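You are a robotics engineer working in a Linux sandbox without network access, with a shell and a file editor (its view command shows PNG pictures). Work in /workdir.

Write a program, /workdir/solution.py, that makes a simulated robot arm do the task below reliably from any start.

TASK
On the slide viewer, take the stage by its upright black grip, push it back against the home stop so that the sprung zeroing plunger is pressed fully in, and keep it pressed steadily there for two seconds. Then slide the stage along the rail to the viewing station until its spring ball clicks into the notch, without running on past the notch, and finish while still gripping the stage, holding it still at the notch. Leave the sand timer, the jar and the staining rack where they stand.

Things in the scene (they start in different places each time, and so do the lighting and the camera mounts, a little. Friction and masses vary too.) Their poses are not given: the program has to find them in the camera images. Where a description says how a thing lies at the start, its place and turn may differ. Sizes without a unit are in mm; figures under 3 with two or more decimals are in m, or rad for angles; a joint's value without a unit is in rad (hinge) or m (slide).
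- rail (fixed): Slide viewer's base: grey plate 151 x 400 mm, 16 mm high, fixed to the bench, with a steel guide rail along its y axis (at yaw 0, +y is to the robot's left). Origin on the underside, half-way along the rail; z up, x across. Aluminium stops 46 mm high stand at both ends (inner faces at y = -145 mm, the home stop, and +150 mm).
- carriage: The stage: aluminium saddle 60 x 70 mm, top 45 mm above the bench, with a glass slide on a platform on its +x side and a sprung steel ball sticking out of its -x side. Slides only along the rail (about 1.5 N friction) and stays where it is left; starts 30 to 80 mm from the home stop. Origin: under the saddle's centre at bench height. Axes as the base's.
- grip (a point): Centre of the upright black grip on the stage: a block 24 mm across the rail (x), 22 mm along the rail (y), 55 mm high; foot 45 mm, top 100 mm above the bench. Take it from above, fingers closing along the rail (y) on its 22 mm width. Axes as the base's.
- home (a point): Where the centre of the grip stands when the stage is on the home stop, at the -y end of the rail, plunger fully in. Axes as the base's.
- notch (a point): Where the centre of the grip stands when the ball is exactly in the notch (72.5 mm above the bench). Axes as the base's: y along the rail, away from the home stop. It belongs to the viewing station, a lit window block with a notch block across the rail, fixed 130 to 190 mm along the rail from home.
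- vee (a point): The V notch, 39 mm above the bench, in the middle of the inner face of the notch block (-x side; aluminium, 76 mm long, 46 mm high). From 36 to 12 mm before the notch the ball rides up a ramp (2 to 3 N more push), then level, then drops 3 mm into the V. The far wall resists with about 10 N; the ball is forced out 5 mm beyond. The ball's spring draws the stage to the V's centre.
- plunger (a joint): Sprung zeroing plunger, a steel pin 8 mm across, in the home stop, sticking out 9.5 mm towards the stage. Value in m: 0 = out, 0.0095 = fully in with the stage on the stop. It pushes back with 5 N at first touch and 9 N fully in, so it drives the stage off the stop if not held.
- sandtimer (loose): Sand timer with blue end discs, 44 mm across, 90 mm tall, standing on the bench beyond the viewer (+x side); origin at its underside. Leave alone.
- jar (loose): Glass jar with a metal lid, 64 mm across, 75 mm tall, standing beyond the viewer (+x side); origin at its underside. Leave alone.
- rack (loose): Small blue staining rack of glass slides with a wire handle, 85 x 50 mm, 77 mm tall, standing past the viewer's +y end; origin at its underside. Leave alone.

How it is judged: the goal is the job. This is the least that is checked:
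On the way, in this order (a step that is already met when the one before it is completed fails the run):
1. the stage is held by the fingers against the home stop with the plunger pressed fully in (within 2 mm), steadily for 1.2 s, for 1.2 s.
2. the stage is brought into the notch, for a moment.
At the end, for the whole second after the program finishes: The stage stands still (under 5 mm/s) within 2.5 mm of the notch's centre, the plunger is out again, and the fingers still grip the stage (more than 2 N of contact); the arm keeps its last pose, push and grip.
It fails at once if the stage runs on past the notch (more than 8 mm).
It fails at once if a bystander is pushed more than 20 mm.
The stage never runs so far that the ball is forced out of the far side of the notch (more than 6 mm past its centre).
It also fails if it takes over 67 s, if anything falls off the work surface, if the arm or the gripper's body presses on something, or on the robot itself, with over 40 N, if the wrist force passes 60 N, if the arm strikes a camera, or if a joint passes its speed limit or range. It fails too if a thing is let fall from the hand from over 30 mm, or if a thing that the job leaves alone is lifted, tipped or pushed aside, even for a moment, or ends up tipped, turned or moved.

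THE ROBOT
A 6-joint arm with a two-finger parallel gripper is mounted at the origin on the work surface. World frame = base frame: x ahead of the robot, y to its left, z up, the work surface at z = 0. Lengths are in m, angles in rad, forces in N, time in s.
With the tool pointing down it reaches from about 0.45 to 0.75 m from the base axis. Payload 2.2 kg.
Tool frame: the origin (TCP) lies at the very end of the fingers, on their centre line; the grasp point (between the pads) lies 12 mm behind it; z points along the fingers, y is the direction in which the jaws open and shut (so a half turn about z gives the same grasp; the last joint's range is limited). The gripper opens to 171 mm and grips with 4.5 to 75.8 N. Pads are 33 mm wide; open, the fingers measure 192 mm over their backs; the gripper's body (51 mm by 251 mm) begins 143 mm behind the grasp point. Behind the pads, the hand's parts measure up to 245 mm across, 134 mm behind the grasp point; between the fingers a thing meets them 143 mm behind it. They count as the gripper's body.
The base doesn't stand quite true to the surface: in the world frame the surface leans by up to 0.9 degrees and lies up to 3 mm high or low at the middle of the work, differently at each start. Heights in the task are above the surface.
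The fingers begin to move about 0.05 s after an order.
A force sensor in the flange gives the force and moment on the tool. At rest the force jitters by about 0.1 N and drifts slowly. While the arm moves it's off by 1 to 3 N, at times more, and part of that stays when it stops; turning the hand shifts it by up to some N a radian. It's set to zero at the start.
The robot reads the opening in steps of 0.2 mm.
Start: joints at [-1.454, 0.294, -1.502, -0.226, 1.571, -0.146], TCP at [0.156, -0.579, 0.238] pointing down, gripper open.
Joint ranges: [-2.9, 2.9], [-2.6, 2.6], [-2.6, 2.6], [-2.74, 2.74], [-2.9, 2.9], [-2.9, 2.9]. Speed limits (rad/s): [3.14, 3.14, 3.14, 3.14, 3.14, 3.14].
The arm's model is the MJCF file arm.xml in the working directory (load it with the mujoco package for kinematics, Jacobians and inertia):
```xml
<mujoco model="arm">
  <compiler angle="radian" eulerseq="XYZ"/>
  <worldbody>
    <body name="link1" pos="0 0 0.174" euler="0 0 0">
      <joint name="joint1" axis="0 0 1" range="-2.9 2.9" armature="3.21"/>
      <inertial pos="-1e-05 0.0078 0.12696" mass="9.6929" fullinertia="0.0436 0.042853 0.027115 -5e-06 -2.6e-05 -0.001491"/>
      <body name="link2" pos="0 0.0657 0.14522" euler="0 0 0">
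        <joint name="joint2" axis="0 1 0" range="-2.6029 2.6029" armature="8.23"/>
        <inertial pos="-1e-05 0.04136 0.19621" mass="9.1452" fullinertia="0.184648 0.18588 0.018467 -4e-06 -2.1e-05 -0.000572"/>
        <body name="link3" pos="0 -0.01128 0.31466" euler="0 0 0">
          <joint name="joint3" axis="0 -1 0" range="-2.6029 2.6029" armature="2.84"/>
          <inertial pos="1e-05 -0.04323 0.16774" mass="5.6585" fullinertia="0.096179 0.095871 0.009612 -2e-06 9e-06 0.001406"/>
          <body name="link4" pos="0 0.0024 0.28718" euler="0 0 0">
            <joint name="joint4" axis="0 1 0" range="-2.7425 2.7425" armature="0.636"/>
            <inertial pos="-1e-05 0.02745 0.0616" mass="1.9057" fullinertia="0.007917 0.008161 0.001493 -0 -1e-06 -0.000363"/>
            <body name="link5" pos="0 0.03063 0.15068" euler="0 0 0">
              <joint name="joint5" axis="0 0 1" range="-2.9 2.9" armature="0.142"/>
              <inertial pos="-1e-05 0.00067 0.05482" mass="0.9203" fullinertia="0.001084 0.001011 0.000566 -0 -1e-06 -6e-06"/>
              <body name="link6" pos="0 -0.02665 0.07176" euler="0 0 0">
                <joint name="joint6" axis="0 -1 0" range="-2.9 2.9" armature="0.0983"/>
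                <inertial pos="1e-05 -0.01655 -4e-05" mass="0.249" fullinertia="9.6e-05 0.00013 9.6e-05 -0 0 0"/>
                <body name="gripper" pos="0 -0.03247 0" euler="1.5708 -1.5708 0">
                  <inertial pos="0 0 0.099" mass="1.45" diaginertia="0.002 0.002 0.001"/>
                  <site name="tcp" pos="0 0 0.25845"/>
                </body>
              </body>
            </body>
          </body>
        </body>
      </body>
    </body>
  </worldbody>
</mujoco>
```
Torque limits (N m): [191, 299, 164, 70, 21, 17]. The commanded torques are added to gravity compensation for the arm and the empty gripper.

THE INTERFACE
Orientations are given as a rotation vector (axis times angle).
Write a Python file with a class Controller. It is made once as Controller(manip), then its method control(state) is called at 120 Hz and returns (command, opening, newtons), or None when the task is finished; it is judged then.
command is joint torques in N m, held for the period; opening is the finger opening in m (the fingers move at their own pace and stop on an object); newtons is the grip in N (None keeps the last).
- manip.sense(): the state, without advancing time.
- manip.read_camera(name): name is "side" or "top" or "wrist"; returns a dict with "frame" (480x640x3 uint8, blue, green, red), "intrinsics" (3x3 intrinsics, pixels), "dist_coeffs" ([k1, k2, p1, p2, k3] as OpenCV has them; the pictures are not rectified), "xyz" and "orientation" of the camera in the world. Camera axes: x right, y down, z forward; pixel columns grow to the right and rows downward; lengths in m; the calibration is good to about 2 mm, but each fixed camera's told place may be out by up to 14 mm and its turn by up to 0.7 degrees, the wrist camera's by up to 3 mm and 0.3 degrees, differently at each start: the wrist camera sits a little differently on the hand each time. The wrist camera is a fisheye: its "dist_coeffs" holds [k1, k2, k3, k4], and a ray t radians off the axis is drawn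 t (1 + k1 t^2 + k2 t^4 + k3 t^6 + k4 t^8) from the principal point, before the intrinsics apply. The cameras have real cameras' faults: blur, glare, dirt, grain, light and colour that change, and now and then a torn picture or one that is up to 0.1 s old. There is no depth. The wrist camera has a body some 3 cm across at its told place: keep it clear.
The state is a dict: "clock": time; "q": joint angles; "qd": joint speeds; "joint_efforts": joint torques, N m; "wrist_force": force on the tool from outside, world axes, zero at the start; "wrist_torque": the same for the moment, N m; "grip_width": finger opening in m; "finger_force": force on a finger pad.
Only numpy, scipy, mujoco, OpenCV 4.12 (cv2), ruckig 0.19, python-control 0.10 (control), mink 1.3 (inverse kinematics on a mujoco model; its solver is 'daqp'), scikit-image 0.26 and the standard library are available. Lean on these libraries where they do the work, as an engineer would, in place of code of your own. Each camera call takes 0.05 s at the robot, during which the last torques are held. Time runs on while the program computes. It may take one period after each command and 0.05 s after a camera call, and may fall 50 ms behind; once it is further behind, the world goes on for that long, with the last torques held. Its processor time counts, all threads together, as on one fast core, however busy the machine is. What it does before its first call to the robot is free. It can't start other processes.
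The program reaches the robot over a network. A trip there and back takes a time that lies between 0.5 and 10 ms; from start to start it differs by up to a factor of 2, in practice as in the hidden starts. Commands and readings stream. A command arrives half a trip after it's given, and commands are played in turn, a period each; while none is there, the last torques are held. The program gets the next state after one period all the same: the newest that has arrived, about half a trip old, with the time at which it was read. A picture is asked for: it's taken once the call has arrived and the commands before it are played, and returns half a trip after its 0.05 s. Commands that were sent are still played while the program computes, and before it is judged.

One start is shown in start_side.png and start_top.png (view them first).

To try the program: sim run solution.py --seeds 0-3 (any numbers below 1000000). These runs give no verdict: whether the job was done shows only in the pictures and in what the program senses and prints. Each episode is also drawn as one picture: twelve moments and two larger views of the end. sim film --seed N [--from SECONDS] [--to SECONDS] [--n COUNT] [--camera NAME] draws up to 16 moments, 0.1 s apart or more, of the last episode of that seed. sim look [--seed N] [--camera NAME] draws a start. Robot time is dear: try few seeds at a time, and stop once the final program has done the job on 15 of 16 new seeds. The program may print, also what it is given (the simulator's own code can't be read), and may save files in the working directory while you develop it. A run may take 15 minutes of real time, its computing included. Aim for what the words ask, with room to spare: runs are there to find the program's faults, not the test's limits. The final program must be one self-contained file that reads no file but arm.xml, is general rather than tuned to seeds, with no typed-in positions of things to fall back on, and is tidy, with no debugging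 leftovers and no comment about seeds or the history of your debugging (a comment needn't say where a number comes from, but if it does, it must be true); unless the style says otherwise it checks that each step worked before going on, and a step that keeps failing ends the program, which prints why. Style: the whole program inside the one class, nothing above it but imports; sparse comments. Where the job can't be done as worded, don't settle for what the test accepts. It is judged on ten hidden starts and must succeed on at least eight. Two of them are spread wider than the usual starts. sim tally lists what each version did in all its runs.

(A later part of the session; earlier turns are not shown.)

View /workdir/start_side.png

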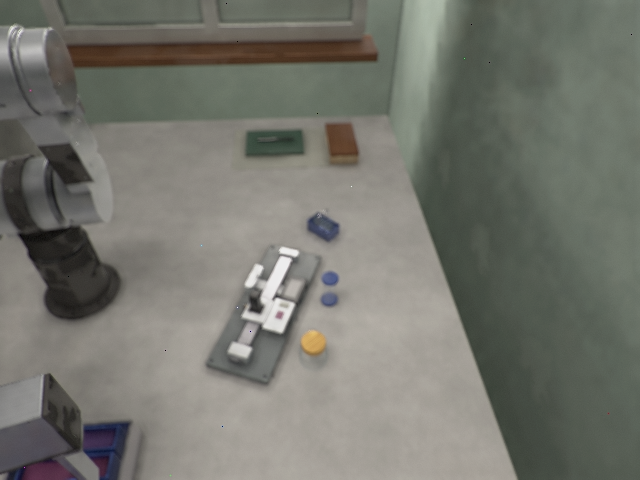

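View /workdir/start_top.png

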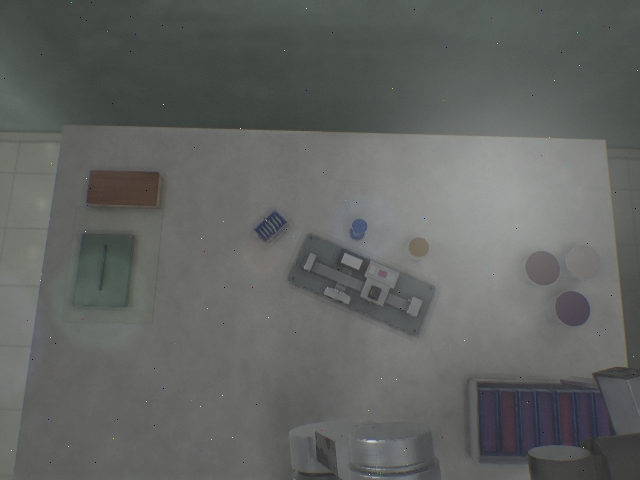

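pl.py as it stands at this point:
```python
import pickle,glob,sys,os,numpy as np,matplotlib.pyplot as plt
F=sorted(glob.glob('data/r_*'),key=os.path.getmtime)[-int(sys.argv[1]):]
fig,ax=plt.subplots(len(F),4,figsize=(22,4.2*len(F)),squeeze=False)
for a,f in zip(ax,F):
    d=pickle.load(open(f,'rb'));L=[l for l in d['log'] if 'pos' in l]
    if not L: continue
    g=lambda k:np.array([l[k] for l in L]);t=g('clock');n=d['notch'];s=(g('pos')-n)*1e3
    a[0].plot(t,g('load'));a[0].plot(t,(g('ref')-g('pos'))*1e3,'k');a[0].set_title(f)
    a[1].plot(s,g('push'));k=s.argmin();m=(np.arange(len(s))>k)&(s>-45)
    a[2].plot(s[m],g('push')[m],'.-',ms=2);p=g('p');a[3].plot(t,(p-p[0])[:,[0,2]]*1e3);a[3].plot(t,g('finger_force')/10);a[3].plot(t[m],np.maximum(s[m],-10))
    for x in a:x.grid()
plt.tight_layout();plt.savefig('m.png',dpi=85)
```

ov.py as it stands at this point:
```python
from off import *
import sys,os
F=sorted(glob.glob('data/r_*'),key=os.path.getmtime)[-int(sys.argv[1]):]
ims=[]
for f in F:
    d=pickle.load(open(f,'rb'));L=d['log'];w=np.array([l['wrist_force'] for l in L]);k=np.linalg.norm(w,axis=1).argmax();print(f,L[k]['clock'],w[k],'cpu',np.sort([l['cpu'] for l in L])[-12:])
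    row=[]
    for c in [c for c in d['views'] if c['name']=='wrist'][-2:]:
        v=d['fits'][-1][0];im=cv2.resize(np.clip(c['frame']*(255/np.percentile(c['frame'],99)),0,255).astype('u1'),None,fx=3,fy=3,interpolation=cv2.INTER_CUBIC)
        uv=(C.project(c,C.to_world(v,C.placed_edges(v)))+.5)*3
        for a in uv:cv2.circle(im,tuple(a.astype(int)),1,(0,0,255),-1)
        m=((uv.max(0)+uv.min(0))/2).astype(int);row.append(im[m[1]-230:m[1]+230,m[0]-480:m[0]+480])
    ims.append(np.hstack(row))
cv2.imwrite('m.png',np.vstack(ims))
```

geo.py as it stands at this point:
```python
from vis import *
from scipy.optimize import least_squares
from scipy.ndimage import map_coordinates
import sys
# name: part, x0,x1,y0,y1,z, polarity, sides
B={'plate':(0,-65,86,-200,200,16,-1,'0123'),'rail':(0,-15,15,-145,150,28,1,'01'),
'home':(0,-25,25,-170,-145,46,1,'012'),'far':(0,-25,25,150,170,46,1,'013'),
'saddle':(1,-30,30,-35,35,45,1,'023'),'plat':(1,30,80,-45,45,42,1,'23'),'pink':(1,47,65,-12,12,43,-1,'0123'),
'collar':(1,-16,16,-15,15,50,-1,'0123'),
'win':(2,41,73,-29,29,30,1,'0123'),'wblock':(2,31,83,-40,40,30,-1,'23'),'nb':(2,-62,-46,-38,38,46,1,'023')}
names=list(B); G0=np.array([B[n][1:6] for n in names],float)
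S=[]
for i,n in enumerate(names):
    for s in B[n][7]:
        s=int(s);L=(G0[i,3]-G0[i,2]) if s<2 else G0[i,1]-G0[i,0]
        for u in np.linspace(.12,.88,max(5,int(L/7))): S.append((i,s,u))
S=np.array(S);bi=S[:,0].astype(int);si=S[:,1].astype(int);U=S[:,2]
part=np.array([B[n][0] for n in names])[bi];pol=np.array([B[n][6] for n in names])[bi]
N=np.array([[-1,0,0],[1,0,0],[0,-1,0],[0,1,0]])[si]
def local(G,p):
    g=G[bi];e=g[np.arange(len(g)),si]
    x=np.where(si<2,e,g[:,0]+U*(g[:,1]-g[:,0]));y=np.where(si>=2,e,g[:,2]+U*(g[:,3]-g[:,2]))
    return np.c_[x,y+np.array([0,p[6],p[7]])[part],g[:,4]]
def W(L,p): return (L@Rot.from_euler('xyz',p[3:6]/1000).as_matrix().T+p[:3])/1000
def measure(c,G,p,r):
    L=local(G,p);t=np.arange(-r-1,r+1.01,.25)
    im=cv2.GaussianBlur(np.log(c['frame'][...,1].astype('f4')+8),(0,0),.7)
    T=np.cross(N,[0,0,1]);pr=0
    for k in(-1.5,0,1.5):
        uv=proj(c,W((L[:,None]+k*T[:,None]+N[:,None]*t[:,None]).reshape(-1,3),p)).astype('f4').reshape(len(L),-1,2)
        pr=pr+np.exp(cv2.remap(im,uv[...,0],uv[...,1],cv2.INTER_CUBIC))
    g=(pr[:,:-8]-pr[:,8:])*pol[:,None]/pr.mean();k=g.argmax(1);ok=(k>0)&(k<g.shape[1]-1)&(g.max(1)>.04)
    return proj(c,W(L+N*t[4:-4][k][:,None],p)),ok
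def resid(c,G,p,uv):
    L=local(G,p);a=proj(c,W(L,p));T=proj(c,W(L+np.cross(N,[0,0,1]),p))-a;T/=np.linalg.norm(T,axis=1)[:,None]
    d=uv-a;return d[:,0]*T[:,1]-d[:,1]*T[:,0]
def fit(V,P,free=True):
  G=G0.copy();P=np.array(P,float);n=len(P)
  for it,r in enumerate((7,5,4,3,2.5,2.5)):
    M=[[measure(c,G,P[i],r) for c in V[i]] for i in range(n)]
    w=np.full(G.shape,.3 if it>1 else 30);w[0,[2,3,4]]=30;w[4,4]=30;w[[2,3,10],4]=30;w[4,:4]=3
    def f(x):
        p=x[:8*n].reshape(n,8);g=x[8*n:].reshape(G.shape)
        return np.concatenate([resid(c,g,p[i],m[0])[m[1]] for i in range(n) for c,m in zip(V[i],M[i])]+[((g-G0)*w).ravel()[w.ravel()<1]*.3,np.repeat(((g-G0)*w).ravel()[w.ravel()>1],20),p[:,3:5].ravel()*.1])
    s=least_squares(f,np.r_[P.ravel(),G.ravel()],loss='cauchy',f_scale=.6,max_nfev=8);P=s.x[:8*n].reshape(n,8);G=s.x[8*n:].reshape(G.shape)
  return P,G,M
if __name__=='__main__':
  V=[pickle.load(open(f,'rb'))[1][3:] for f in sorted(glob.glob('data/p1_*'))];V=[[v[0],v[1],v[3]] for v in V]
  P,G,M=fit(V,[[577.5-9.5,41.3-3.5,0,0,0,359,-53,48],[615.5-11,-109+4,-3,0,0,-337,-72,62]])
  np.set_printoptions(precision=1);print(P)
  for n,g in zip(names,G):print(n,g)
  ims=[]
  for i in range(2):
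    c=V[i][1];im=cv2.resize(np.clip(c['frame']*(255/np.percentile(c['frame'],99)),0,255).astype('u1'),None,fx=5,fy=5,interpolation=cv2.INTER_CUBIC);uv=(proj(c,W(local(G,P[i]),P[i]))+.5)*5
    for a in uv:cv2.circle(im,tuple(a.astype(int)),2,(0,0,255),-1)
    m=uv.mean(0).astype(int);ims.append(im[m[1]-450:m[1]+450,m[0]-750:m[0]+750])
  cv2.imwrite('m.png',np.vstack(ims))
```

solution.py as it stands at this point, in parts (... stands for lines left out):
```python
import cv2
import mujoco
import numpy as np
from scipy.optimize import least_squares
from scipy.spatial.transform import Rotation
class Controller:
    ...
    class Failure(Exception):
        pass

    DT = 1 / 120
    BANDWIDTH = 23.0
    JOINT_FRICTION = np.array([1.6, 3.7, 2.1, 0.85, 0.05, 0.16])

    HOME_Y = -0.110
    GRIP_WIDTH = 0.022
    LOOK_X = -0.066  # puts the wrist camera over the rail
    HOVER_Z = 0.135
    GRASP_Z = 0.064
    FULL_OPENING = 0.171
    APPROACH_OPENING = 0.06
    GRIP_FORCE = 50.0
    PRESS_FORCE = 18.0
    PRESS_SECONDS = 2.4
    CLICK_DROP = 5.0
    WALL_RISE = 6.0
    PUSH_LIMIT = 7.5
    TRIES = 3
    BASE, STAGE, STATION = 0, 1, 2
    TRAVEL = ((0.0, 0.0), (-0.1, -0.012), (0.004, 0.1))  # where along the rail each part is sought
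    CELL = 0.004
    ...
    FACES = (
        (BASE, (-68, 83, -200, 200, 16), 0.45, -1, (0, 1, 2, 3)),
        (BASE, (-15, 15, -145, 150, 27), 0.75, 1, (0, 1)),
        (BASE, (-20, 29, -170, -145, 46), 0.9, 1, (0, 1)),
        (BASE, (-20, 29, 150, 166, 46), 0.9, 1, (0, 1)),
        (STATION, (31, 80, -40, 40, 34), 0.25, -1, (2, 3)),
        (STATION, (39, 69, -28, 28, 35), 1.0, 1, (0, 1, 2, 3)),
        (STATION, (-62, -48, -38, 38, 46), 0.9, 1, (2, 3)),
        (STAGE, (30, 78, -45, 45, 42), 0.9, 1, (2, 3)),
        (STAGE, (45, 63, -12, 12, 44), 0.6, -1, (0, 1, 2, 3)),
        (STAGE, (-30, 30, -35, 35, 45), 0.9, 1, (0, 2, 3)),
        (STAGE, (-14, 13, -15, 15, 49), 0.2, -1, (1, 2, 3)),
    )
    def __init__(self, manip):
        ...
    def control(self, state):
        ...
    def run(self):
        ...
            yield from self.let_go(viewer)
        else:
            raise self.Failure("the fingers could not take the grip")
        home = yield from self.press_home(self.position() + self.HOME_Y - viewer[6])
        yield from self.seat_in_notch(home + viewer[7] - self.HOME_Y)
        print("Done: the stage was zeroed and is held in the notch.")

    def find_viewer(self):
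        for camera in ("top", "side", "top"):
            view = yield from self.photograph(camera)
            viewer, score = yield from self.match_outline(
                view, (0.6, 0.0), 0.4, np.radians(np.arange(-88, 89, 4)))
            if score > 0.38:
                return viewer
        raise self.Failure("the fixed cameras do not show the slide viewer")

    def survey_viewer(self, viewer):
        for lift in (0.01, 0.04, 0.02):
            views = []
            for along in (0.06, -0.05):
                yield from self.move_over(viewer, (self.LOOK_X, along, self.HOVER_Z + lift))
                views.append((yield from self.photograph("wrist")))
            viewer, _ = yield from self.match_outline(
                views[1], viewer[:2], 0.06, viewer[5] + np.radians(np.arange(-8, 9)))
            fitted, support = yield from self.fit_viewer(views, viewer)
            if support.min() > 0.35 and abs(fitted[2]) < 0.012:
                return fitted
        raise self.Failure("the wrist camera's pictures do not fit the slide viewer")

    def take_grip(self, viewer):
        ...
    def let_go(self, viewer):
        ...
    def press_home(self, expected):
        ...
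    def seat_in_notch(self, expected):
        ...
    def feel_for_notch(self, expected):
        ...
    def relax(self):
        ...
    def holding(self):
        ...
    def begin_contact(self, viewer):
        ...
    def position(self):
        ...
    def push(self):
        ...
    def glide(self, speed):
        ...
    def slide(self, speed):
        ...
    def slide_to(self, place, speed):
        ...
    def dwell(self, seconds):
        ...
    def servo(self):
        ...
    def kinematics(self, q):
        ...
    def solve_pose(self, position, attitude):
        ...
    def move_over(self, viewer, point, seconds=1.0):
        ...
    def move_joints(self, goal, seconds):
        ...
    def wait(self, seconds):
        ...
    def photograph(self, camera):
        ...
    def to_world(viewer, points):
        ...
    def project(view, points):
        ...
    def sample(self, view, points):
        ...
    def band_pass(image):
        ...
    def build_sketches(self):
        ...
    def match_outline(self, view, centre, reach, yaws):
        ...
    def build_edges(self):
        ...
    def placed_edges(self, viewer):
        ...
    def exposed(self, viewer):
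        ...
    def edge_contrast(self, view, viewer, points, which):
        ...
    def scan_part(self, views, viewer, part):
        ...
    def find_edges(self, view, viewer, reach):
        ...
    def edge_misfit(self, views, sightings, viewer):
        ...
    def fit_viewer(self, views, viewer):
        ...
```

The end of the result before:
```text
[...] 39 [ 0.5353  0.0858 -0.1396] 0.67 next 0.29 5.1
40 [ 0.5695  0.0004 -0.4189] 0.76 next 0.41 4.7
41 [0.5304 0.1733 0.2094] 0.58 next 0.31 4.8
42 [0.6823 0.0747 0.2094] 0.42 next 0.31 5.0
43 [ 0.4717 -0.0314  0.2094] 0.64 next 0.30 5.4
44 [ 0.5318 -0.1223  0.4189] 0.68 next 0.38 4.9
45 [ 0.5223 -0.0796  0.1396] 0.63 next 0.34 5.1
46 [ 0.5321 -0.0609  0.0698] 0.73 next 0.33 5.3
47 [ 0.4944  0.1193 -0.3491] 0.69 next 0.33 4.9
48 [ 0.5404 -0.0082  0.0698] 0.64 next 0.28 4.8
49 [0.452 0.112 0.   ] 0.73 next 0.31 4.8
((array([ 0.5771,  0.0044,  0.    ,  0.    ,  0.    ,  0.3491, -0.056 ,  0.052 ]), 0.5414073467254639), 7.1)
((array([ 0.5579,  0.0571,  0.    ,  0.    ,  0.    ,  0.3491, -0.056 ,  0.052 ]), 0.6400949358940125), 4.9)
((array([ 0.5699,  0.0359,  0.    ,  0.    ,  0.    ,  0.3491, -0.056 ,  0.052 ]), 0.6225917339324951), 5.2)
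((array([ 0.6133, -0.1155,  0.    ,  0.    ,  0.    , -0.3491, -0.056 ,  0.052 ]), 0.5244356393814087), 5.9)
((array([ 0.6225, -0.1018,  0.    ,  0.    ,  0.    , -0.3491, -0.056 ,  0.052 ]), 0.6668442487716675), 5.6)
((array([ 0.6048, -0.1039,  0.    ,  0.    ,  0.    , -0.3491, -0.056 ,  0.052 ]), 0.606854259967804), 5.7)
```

```bash
cd /workdir; python - <<'E'
s=open('solution.py').read()
a=s.index('    def find_viewer(');b=s.index('    def survey_viewer')
s=s[:a]+'''    def find_viewer(self):
        matches = []
        for camera in ("top", "side", "top"):
            view = yield from self.photograph(camera)
            matches.append((yield from self.match_outline(view, *self.WORKSPACE, np.radians(np.arange(-88, 89, 4)))))
            viewer, score = max(matches, key=lambda match: match[1])
            if score > 0.48:
                break
        if score < 0.33:
            raise self.Failure("the fixed cameras do not show the slide viewer")
        return viewer

'''+s[b:]
s=s.replace("np.arange(-8, 9)","np.arange(-10, 11)").replace("    HOME_Y = -0.110\n","    WORKSPACE = ((0.6, 0.0), 0.4)  # centre and radius of the area searched\n    HOME_Y = -0.110\n")
open('solution.py','w').write(s)
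E
python mkdev.py; for s in 12 42 35 15 44; do sim run dev.py --seeds $s & done; wait; python pl.py 5; cp m.png m2.png; python ov.py 5
```

View /workdir/m.png

View /workdir/m2.png

```text
seed 15: ran (33.38 s, 0.12 s of it while the program computed)
  peaks (forces smoothed over 0.04 s; joint_speed as a share of its limit): {'wrist_N': 43.38, 'joint_speed': 0.31}
  printed:
    match 0.63
    match 0.69
    fit [ 0.6882  0.125  -0.0013  0.001  -0.0025 -0.3641 -0.0587  0.0274] [0.67 0.85 0.62]
    home err -3.9 mm
    notch err 1.4 mm
    Done: the stage was zeroed and is held in the notch.
    data/r_15416782.pkl
seed 44: ran (34.09 s, 0.09 s of it while the program computed)
  peaks (forces smoothed over 0.04 s; joint_speed as a share of its limit): {'wrist_N': 25.9, 'joint_speed': 0.31}
  printed:
    match 0.69
    match 0.66
    fit [ 0.539  -0.1429 -0.0005 -0.0036 -0.0012  0.3752 -0.0437  0.0742] [0.53 0.66 0.55]
    Stopped: the stage would not stay pressed against the home stop
    data/r_15418344.pkl
seed 35: ran (32.45 s, 0.08 s of it while the program computed)
  peaks (forces smoothed over 0.04 s; joint_speed as a share of its limit): {'wrist_N': 33.67, 'joint_speed': 0.31}
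  printed:
    match 0.58
    match 0.59
    fit [ 0.5048  0.06   -0.0027 -0.0007 -0.0004  0.3608 -0.0401  0.0191] [0.69 0.8  0.64]
    home err -0.8 mm
    notch err 1.0 mm
    Done: the stage was zeroed and is held in the notch.
    data/r_15419241.pkl
seed 15 drawn, picture: /workdir/pics/film_11_15.png
1 run
seed 44 drawn, picture: /workdir/pics/film_12_44.png
1 run
seed 35 drawn, picture: /workdir/pics/film_9_35.png
1 run
seed 12: ran (40.88 s, 0.12 s of it while the program computed)
  peaks (forces smoothed over 0.04 s; joint_speed as a share of its limit): {'wrist_N': 42.85, 'joint_speed': 0.31}
  printed:
    match 0.41
    match 0.39
    match 0.41
    match 0.49
    fit [ 0.6281 -0.0271  0.007   0.0002  0.0013 -0.2583 -0.0235  0.0443] [0.49 0.77 0.56]
    Stopped: the stage would not stay pressed against the home stop
    data/r_15426485.pkl
seed 12 drawn, picture: /workdir/pics/film_13_12.png
1 run
seed 42: ran (46.59 s, 0.13 s of it while the program computed)
  peaks (forces smoothed over 0.04 s; joint_speed as a share of its limit): {'wrist_N': 41.02, 'joint_speed': 0.31}
  printed:
    match 0.42
    match 0.35
    match 0.42
    match 0.53
    fit [ 0.6768  0.0314  0.0037 -0.0002  0.0027  0.1594 -0.0665  0.0849] [0.46 0.85 0.6 ]
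    home err 6.3 mm
    Stopped: the ball did not click into the notch
    data/r_15430632.pkl
seed 42 drawn, picture: /workdir/pics/film_10_42.png
1 run
data/r_15416782.pkl 18.7833 [ 8.1642 15.7066 -2.6691] cpu [0.0032 0.0036 0.0046 0.0051 0.0056 0.0065 0.0065 0.0066 0.0066 0.0067 0.0067 0.0094]
data/r_15418344.pkl 22.825 [-17.0518  15.351   11.2463] cpu [0.0035 0.0037 0.0039 0.004  0.0045 0.0048 0.0052 0.0054 0.0059 0.006  0.0083 0.0105]
data/r_15419241.pkl 18.3667 [-11.2516  16.9775   7.6899] cpu [0.0035 0.0036 0.0037 0.0048 0.0054 0.0062 0.0063 0.0063 0.0074 0.0074 0.0083 0.0084]
data/r_15426485.pkl 34.7833 [ 2.5801 18.7554  3.1315] cpu [0.0039 0.004  0.0047 0.005  0.0051 0.0058 0.0058 0.0063 0.0071 0.0089 0.0089 0.0089]
data/r_15430632.pkl 20.7417 [-10.1482  18.2992   5.0347] cpu [0.0055 0.0058 0.0059 0.0061 0.0067 0.0069 0.0069 0.007  0.0076 0.0078 0.0086 0.0093]
```

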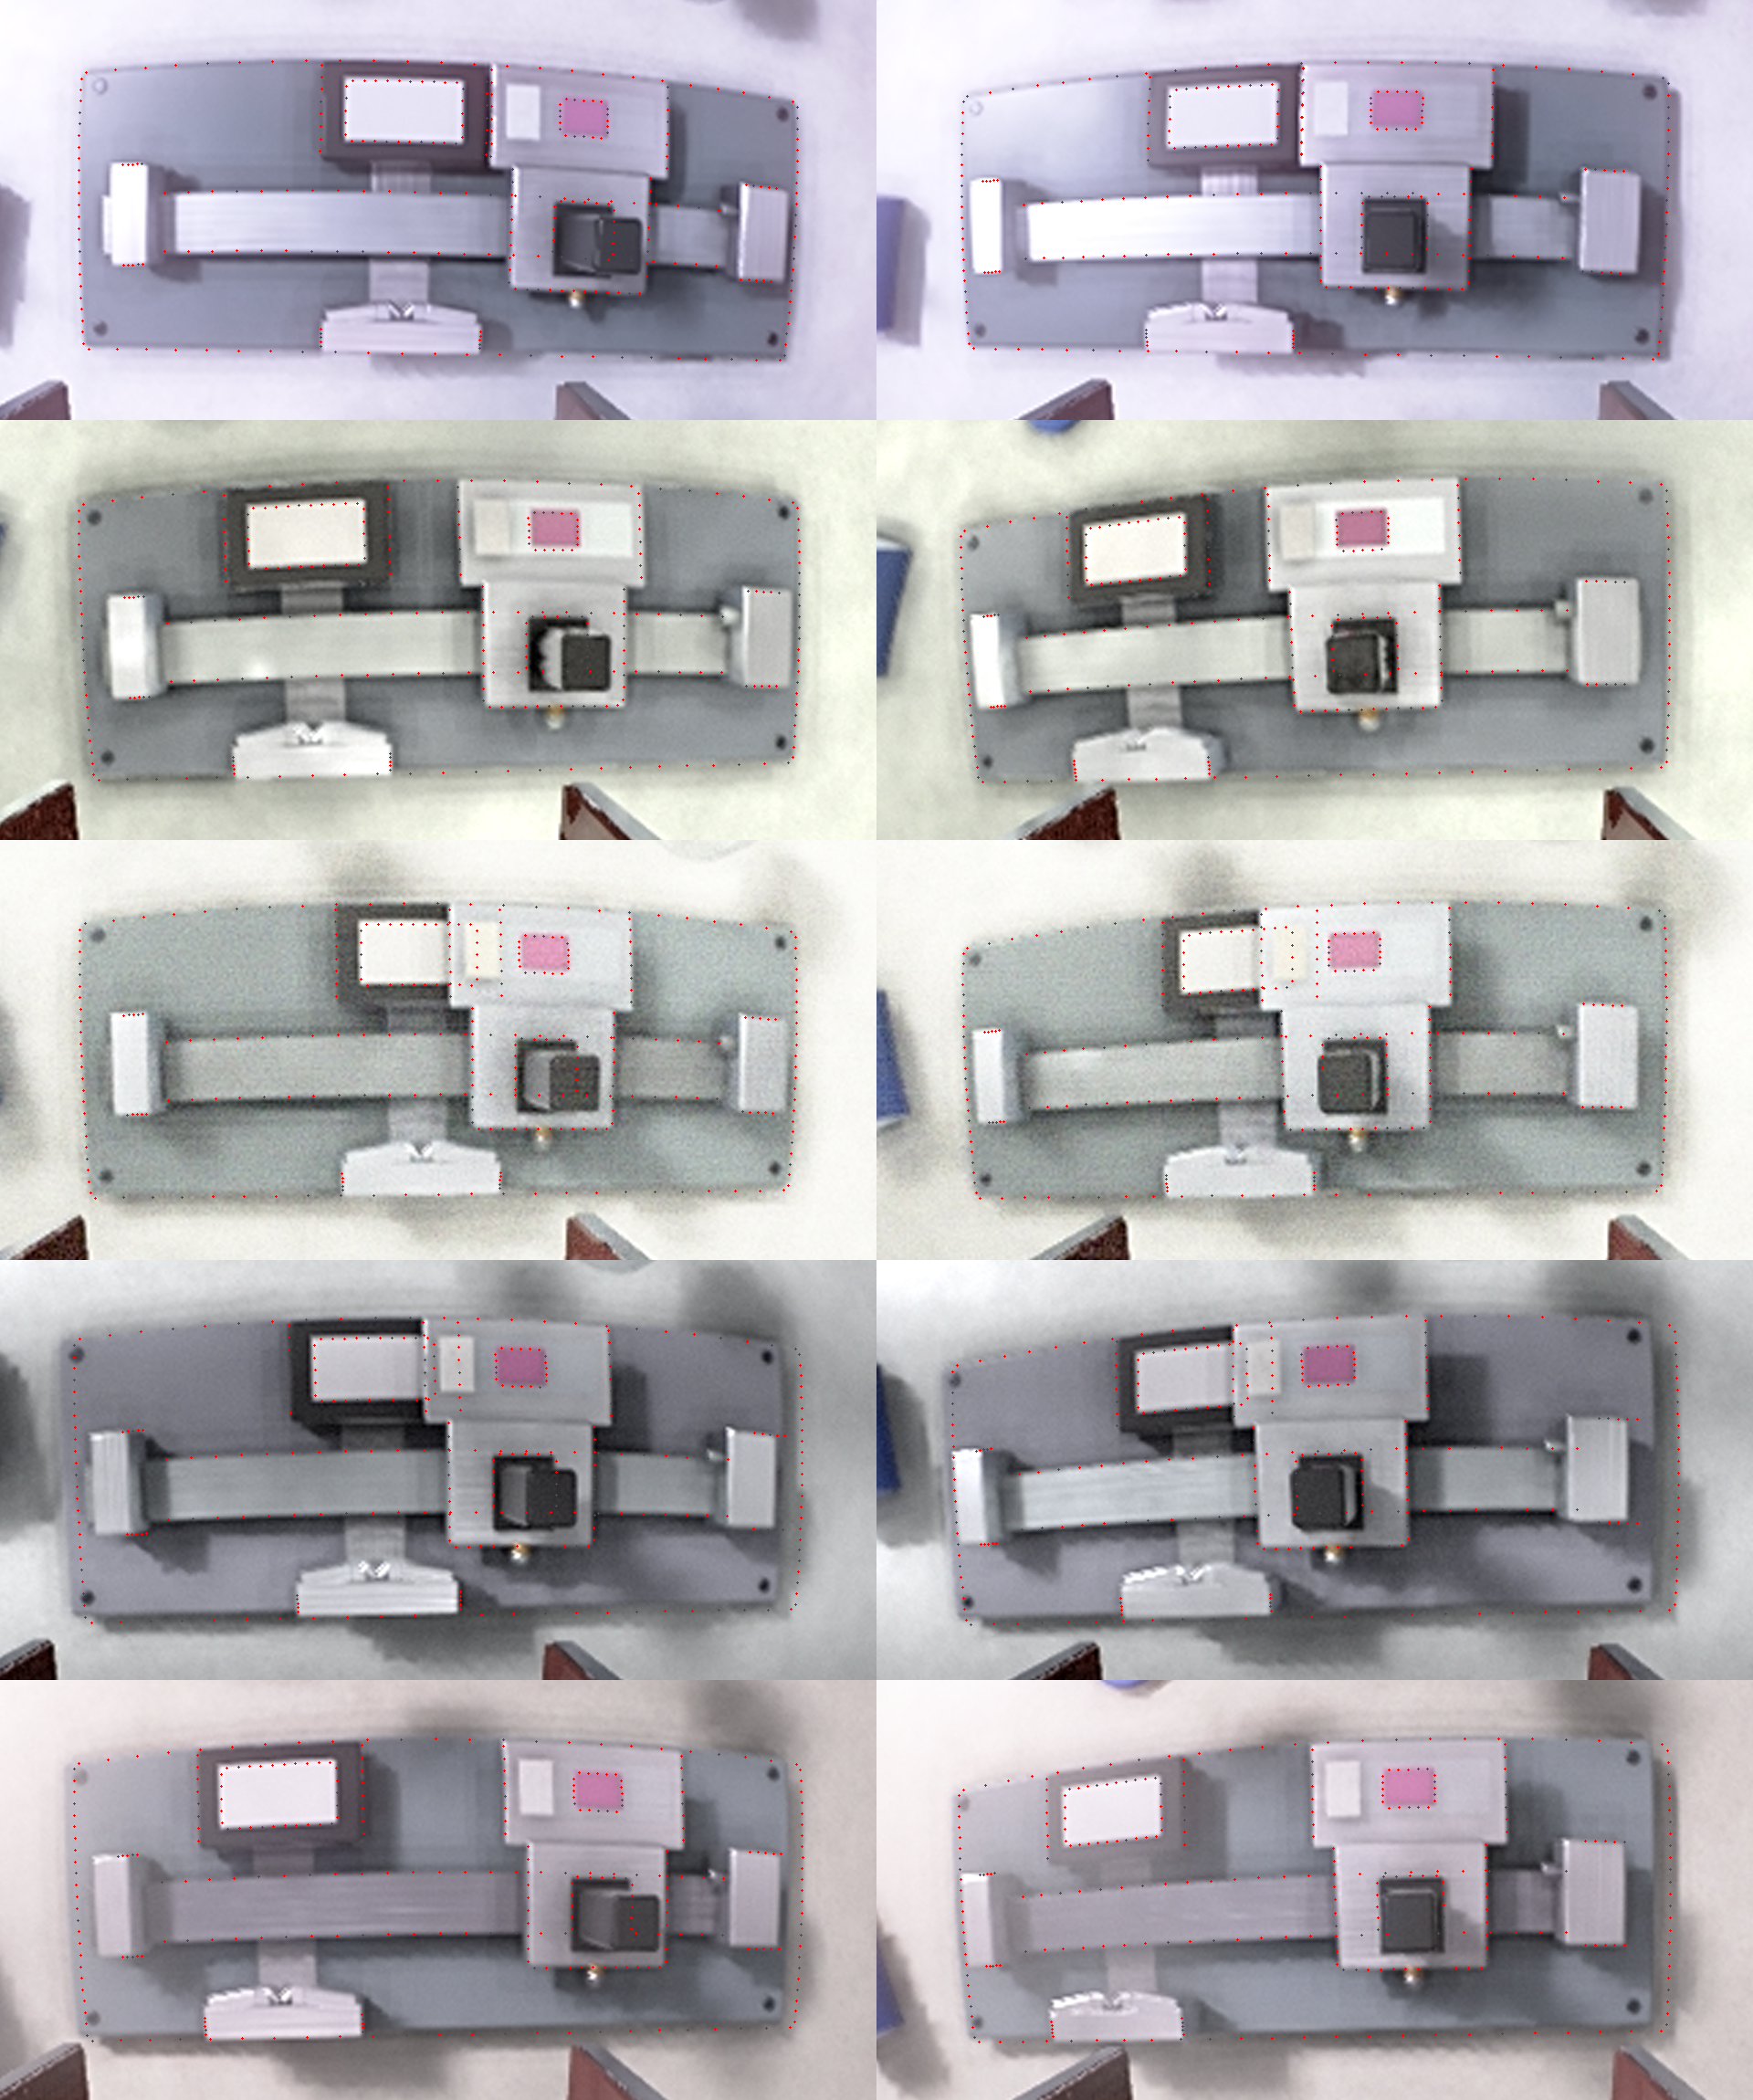

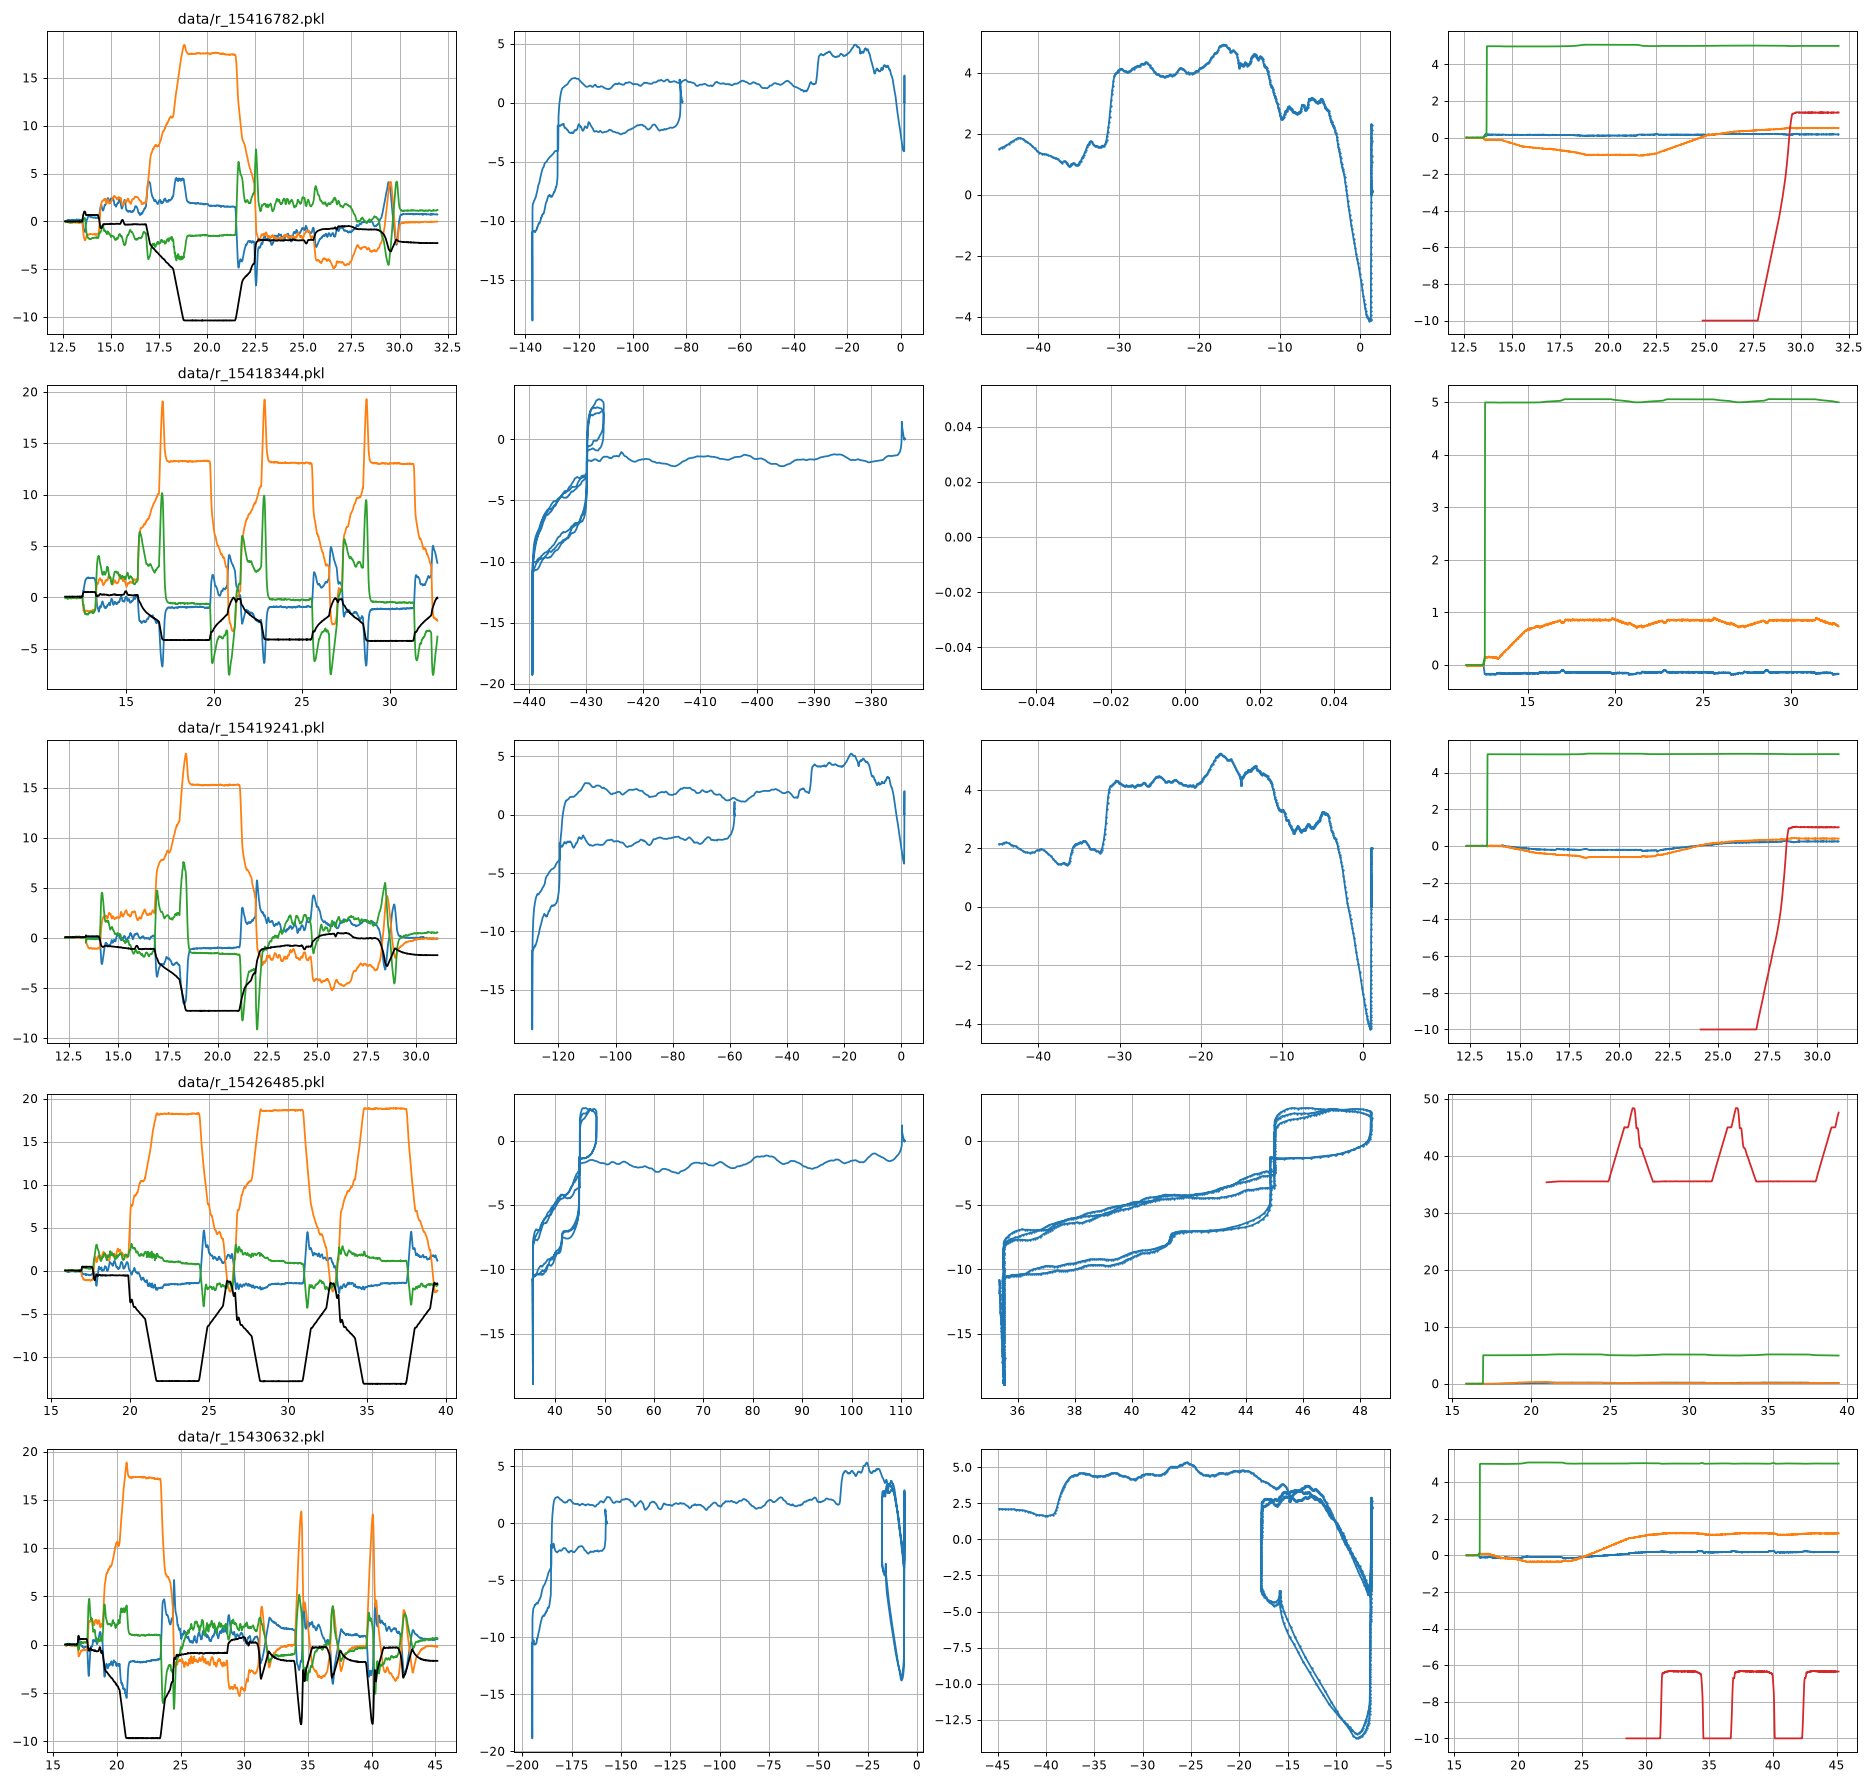

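```bash
cd /workdir; cat > geo2.py <<'E'
import geo,os
src=open('geo.py').read().split("if __name__")[0]
a=src.index("B={");b=src.index("names=list")
src=src[:a]+"""B={'s1':(0,-60,-54,185,191,16,-1,'0123'),'rail':(0,-15,15,-145,150,27,1,'01'),
'home':(0,-20,29,-170,-145,46,1,'0123'),'far':(0,-20,29,150,166,46,1,'0123'),
'saddle':(1,-30,30,-35,35,45,1,'023'),'plat':(1,30,78,-45,45,42,1,'23'),'pink':(1,45,63,-12,12,44,-1,'0123'),
'collar':(1,-14,13,-15,15,49,-1,'123'),
'win':(2,39,69,-28,28,35,1,'013'),'wblock':(2,31,80,-40,40,34,-1,'3'),'nb':(2,-62,-48,-38,38,46,1,'23'),
's2':(0,69,75,185,191,16,-1,'0123'),'s3':(0,-60,-54,-191,-185,16,-1,'0123'),'s4':(0,69,75,-191,-185,16,-1,'0123')}
"""+src[b:]
src=src.replace("w[0,[2,3,4]]=30;","w[[0,11,12,13],4]=30;w[2,3]=3;w[3,2]=3;w[10,2:4]=3;w[[5,6,7],2:4]=.3;").replace("(7,5,4,3,2.5,2.5)","(5,4,3,3,2.5,2.5)").replace("np.linspace(.12,.88,max(5,int(L/7)))","(np.linspace(.12,.88,max(5,int(L/7))) if L>8 else [.4,.6])")
exec(src)
V=[];P=[]
for f in sorted(glob.glob('data/r_*')):
    d=pickle.load(open(f,'rb'));V.append([c for c in d['views'] if c['name']=='wrist'][-2:]);p=d['fits'][-1][0]*1e3
    sh={'data/r_15426485.pkl':10,'data/r_15430632.pkl':6}.get(f,0);p[:2]+=sh*np.array([-np.sin(p[5]/1e3),np.cos(p[5]/1e3)]);p[6:]-=sh;P.append(p)
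P,G,M=fit(V,P)
np.set_printoptions(precision=1);print(P)
for n,g in zip(names,G):print(n,g)
ims=[]
for i in (1,2,5,6):
  row=[]
  for c in V[i]:
    im=cv2.resize(np.clip(c['frame']*(255/np.percentile(c['frame'],99)),0,255).astype('u1'),None,fx=3,fy=3,interpolation=cv2.INTER_CUBIC);uv=(proj(c,W(local(G,P[i]),P[i]))+.5)*3
    for a in uv:cv2.circle(im,tuple(a.astype(int)),1,(0,0,255),-1)
    m=((uv.max(0)+uv.min(0))/2).astype(int);row.append(im[m[1]-200:m[1]+200,m[0]-450:m[0]+450])
  ims.append(np.hstack(row))
cv2.imwrite('m.png',np.vstack(ims))
E
time OMP_NUM_THREADS=1 python geo2.py
```

View /workdir/m.png

```text
[[ 604.7 -104.7   -3.     6.5    0.2 -326.9  -66.7   63.1]
 [ 481.8   19.3   -3.     7.5  -13.5   68.3  -43.5   45.5]
 [ 688.   124.6    0.1   17.9    5.5 -363.5  -57.4   28.6]
 [ 538.6 -140.5    2.3  -16.     1.5  377.1  -46.4   70.8]
 [ 505.1   60.4   -1.1   11.7    0.9  361.2  -39.7   19.8]
 [ 632.3  -16.     3.5    1.1  -12.5 -256.7  -35.2   33.7]
 [ 676.2   39.3    2.6    7.9   -3.4  160.3  -74.1   78.2]]
s1 [-59.3 -52.9 184.1 191.6  16. ]
rail [ -15.9   14.2 -145.   150.1   24.1]
home [ -19.9   28.5 -174.7 -145.    46. ]
far [-19.7  29.3 150.  168.8  46. ]
saddle [-30.   30.  -34.9  34.9  45. ]
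plat [ 30.   78.  -45.2  45.   43.1]
pink [ 45.4  63.3 -12.3  11.3  45.6]
collar [-14.   12.1 -15.2  14.6  47.8]
win [ 39.1  69.7 -28.   28.1  35.6]
wblock [ 31.   80.  -40.   38.8  33.6]
nb [-62.1 -48.1 -38.   38.   46. ]
s2 [ 70.5  78.4 183.4 192.1  16. ]
s3 [ -59.6  -52.3 -193.3 -186.2   16. ]
s4 [  71.2   78.5 -193.2 -186.1   16. ]

real	0m14.173s
user	0m13.982s
sys	0m0.216s
```

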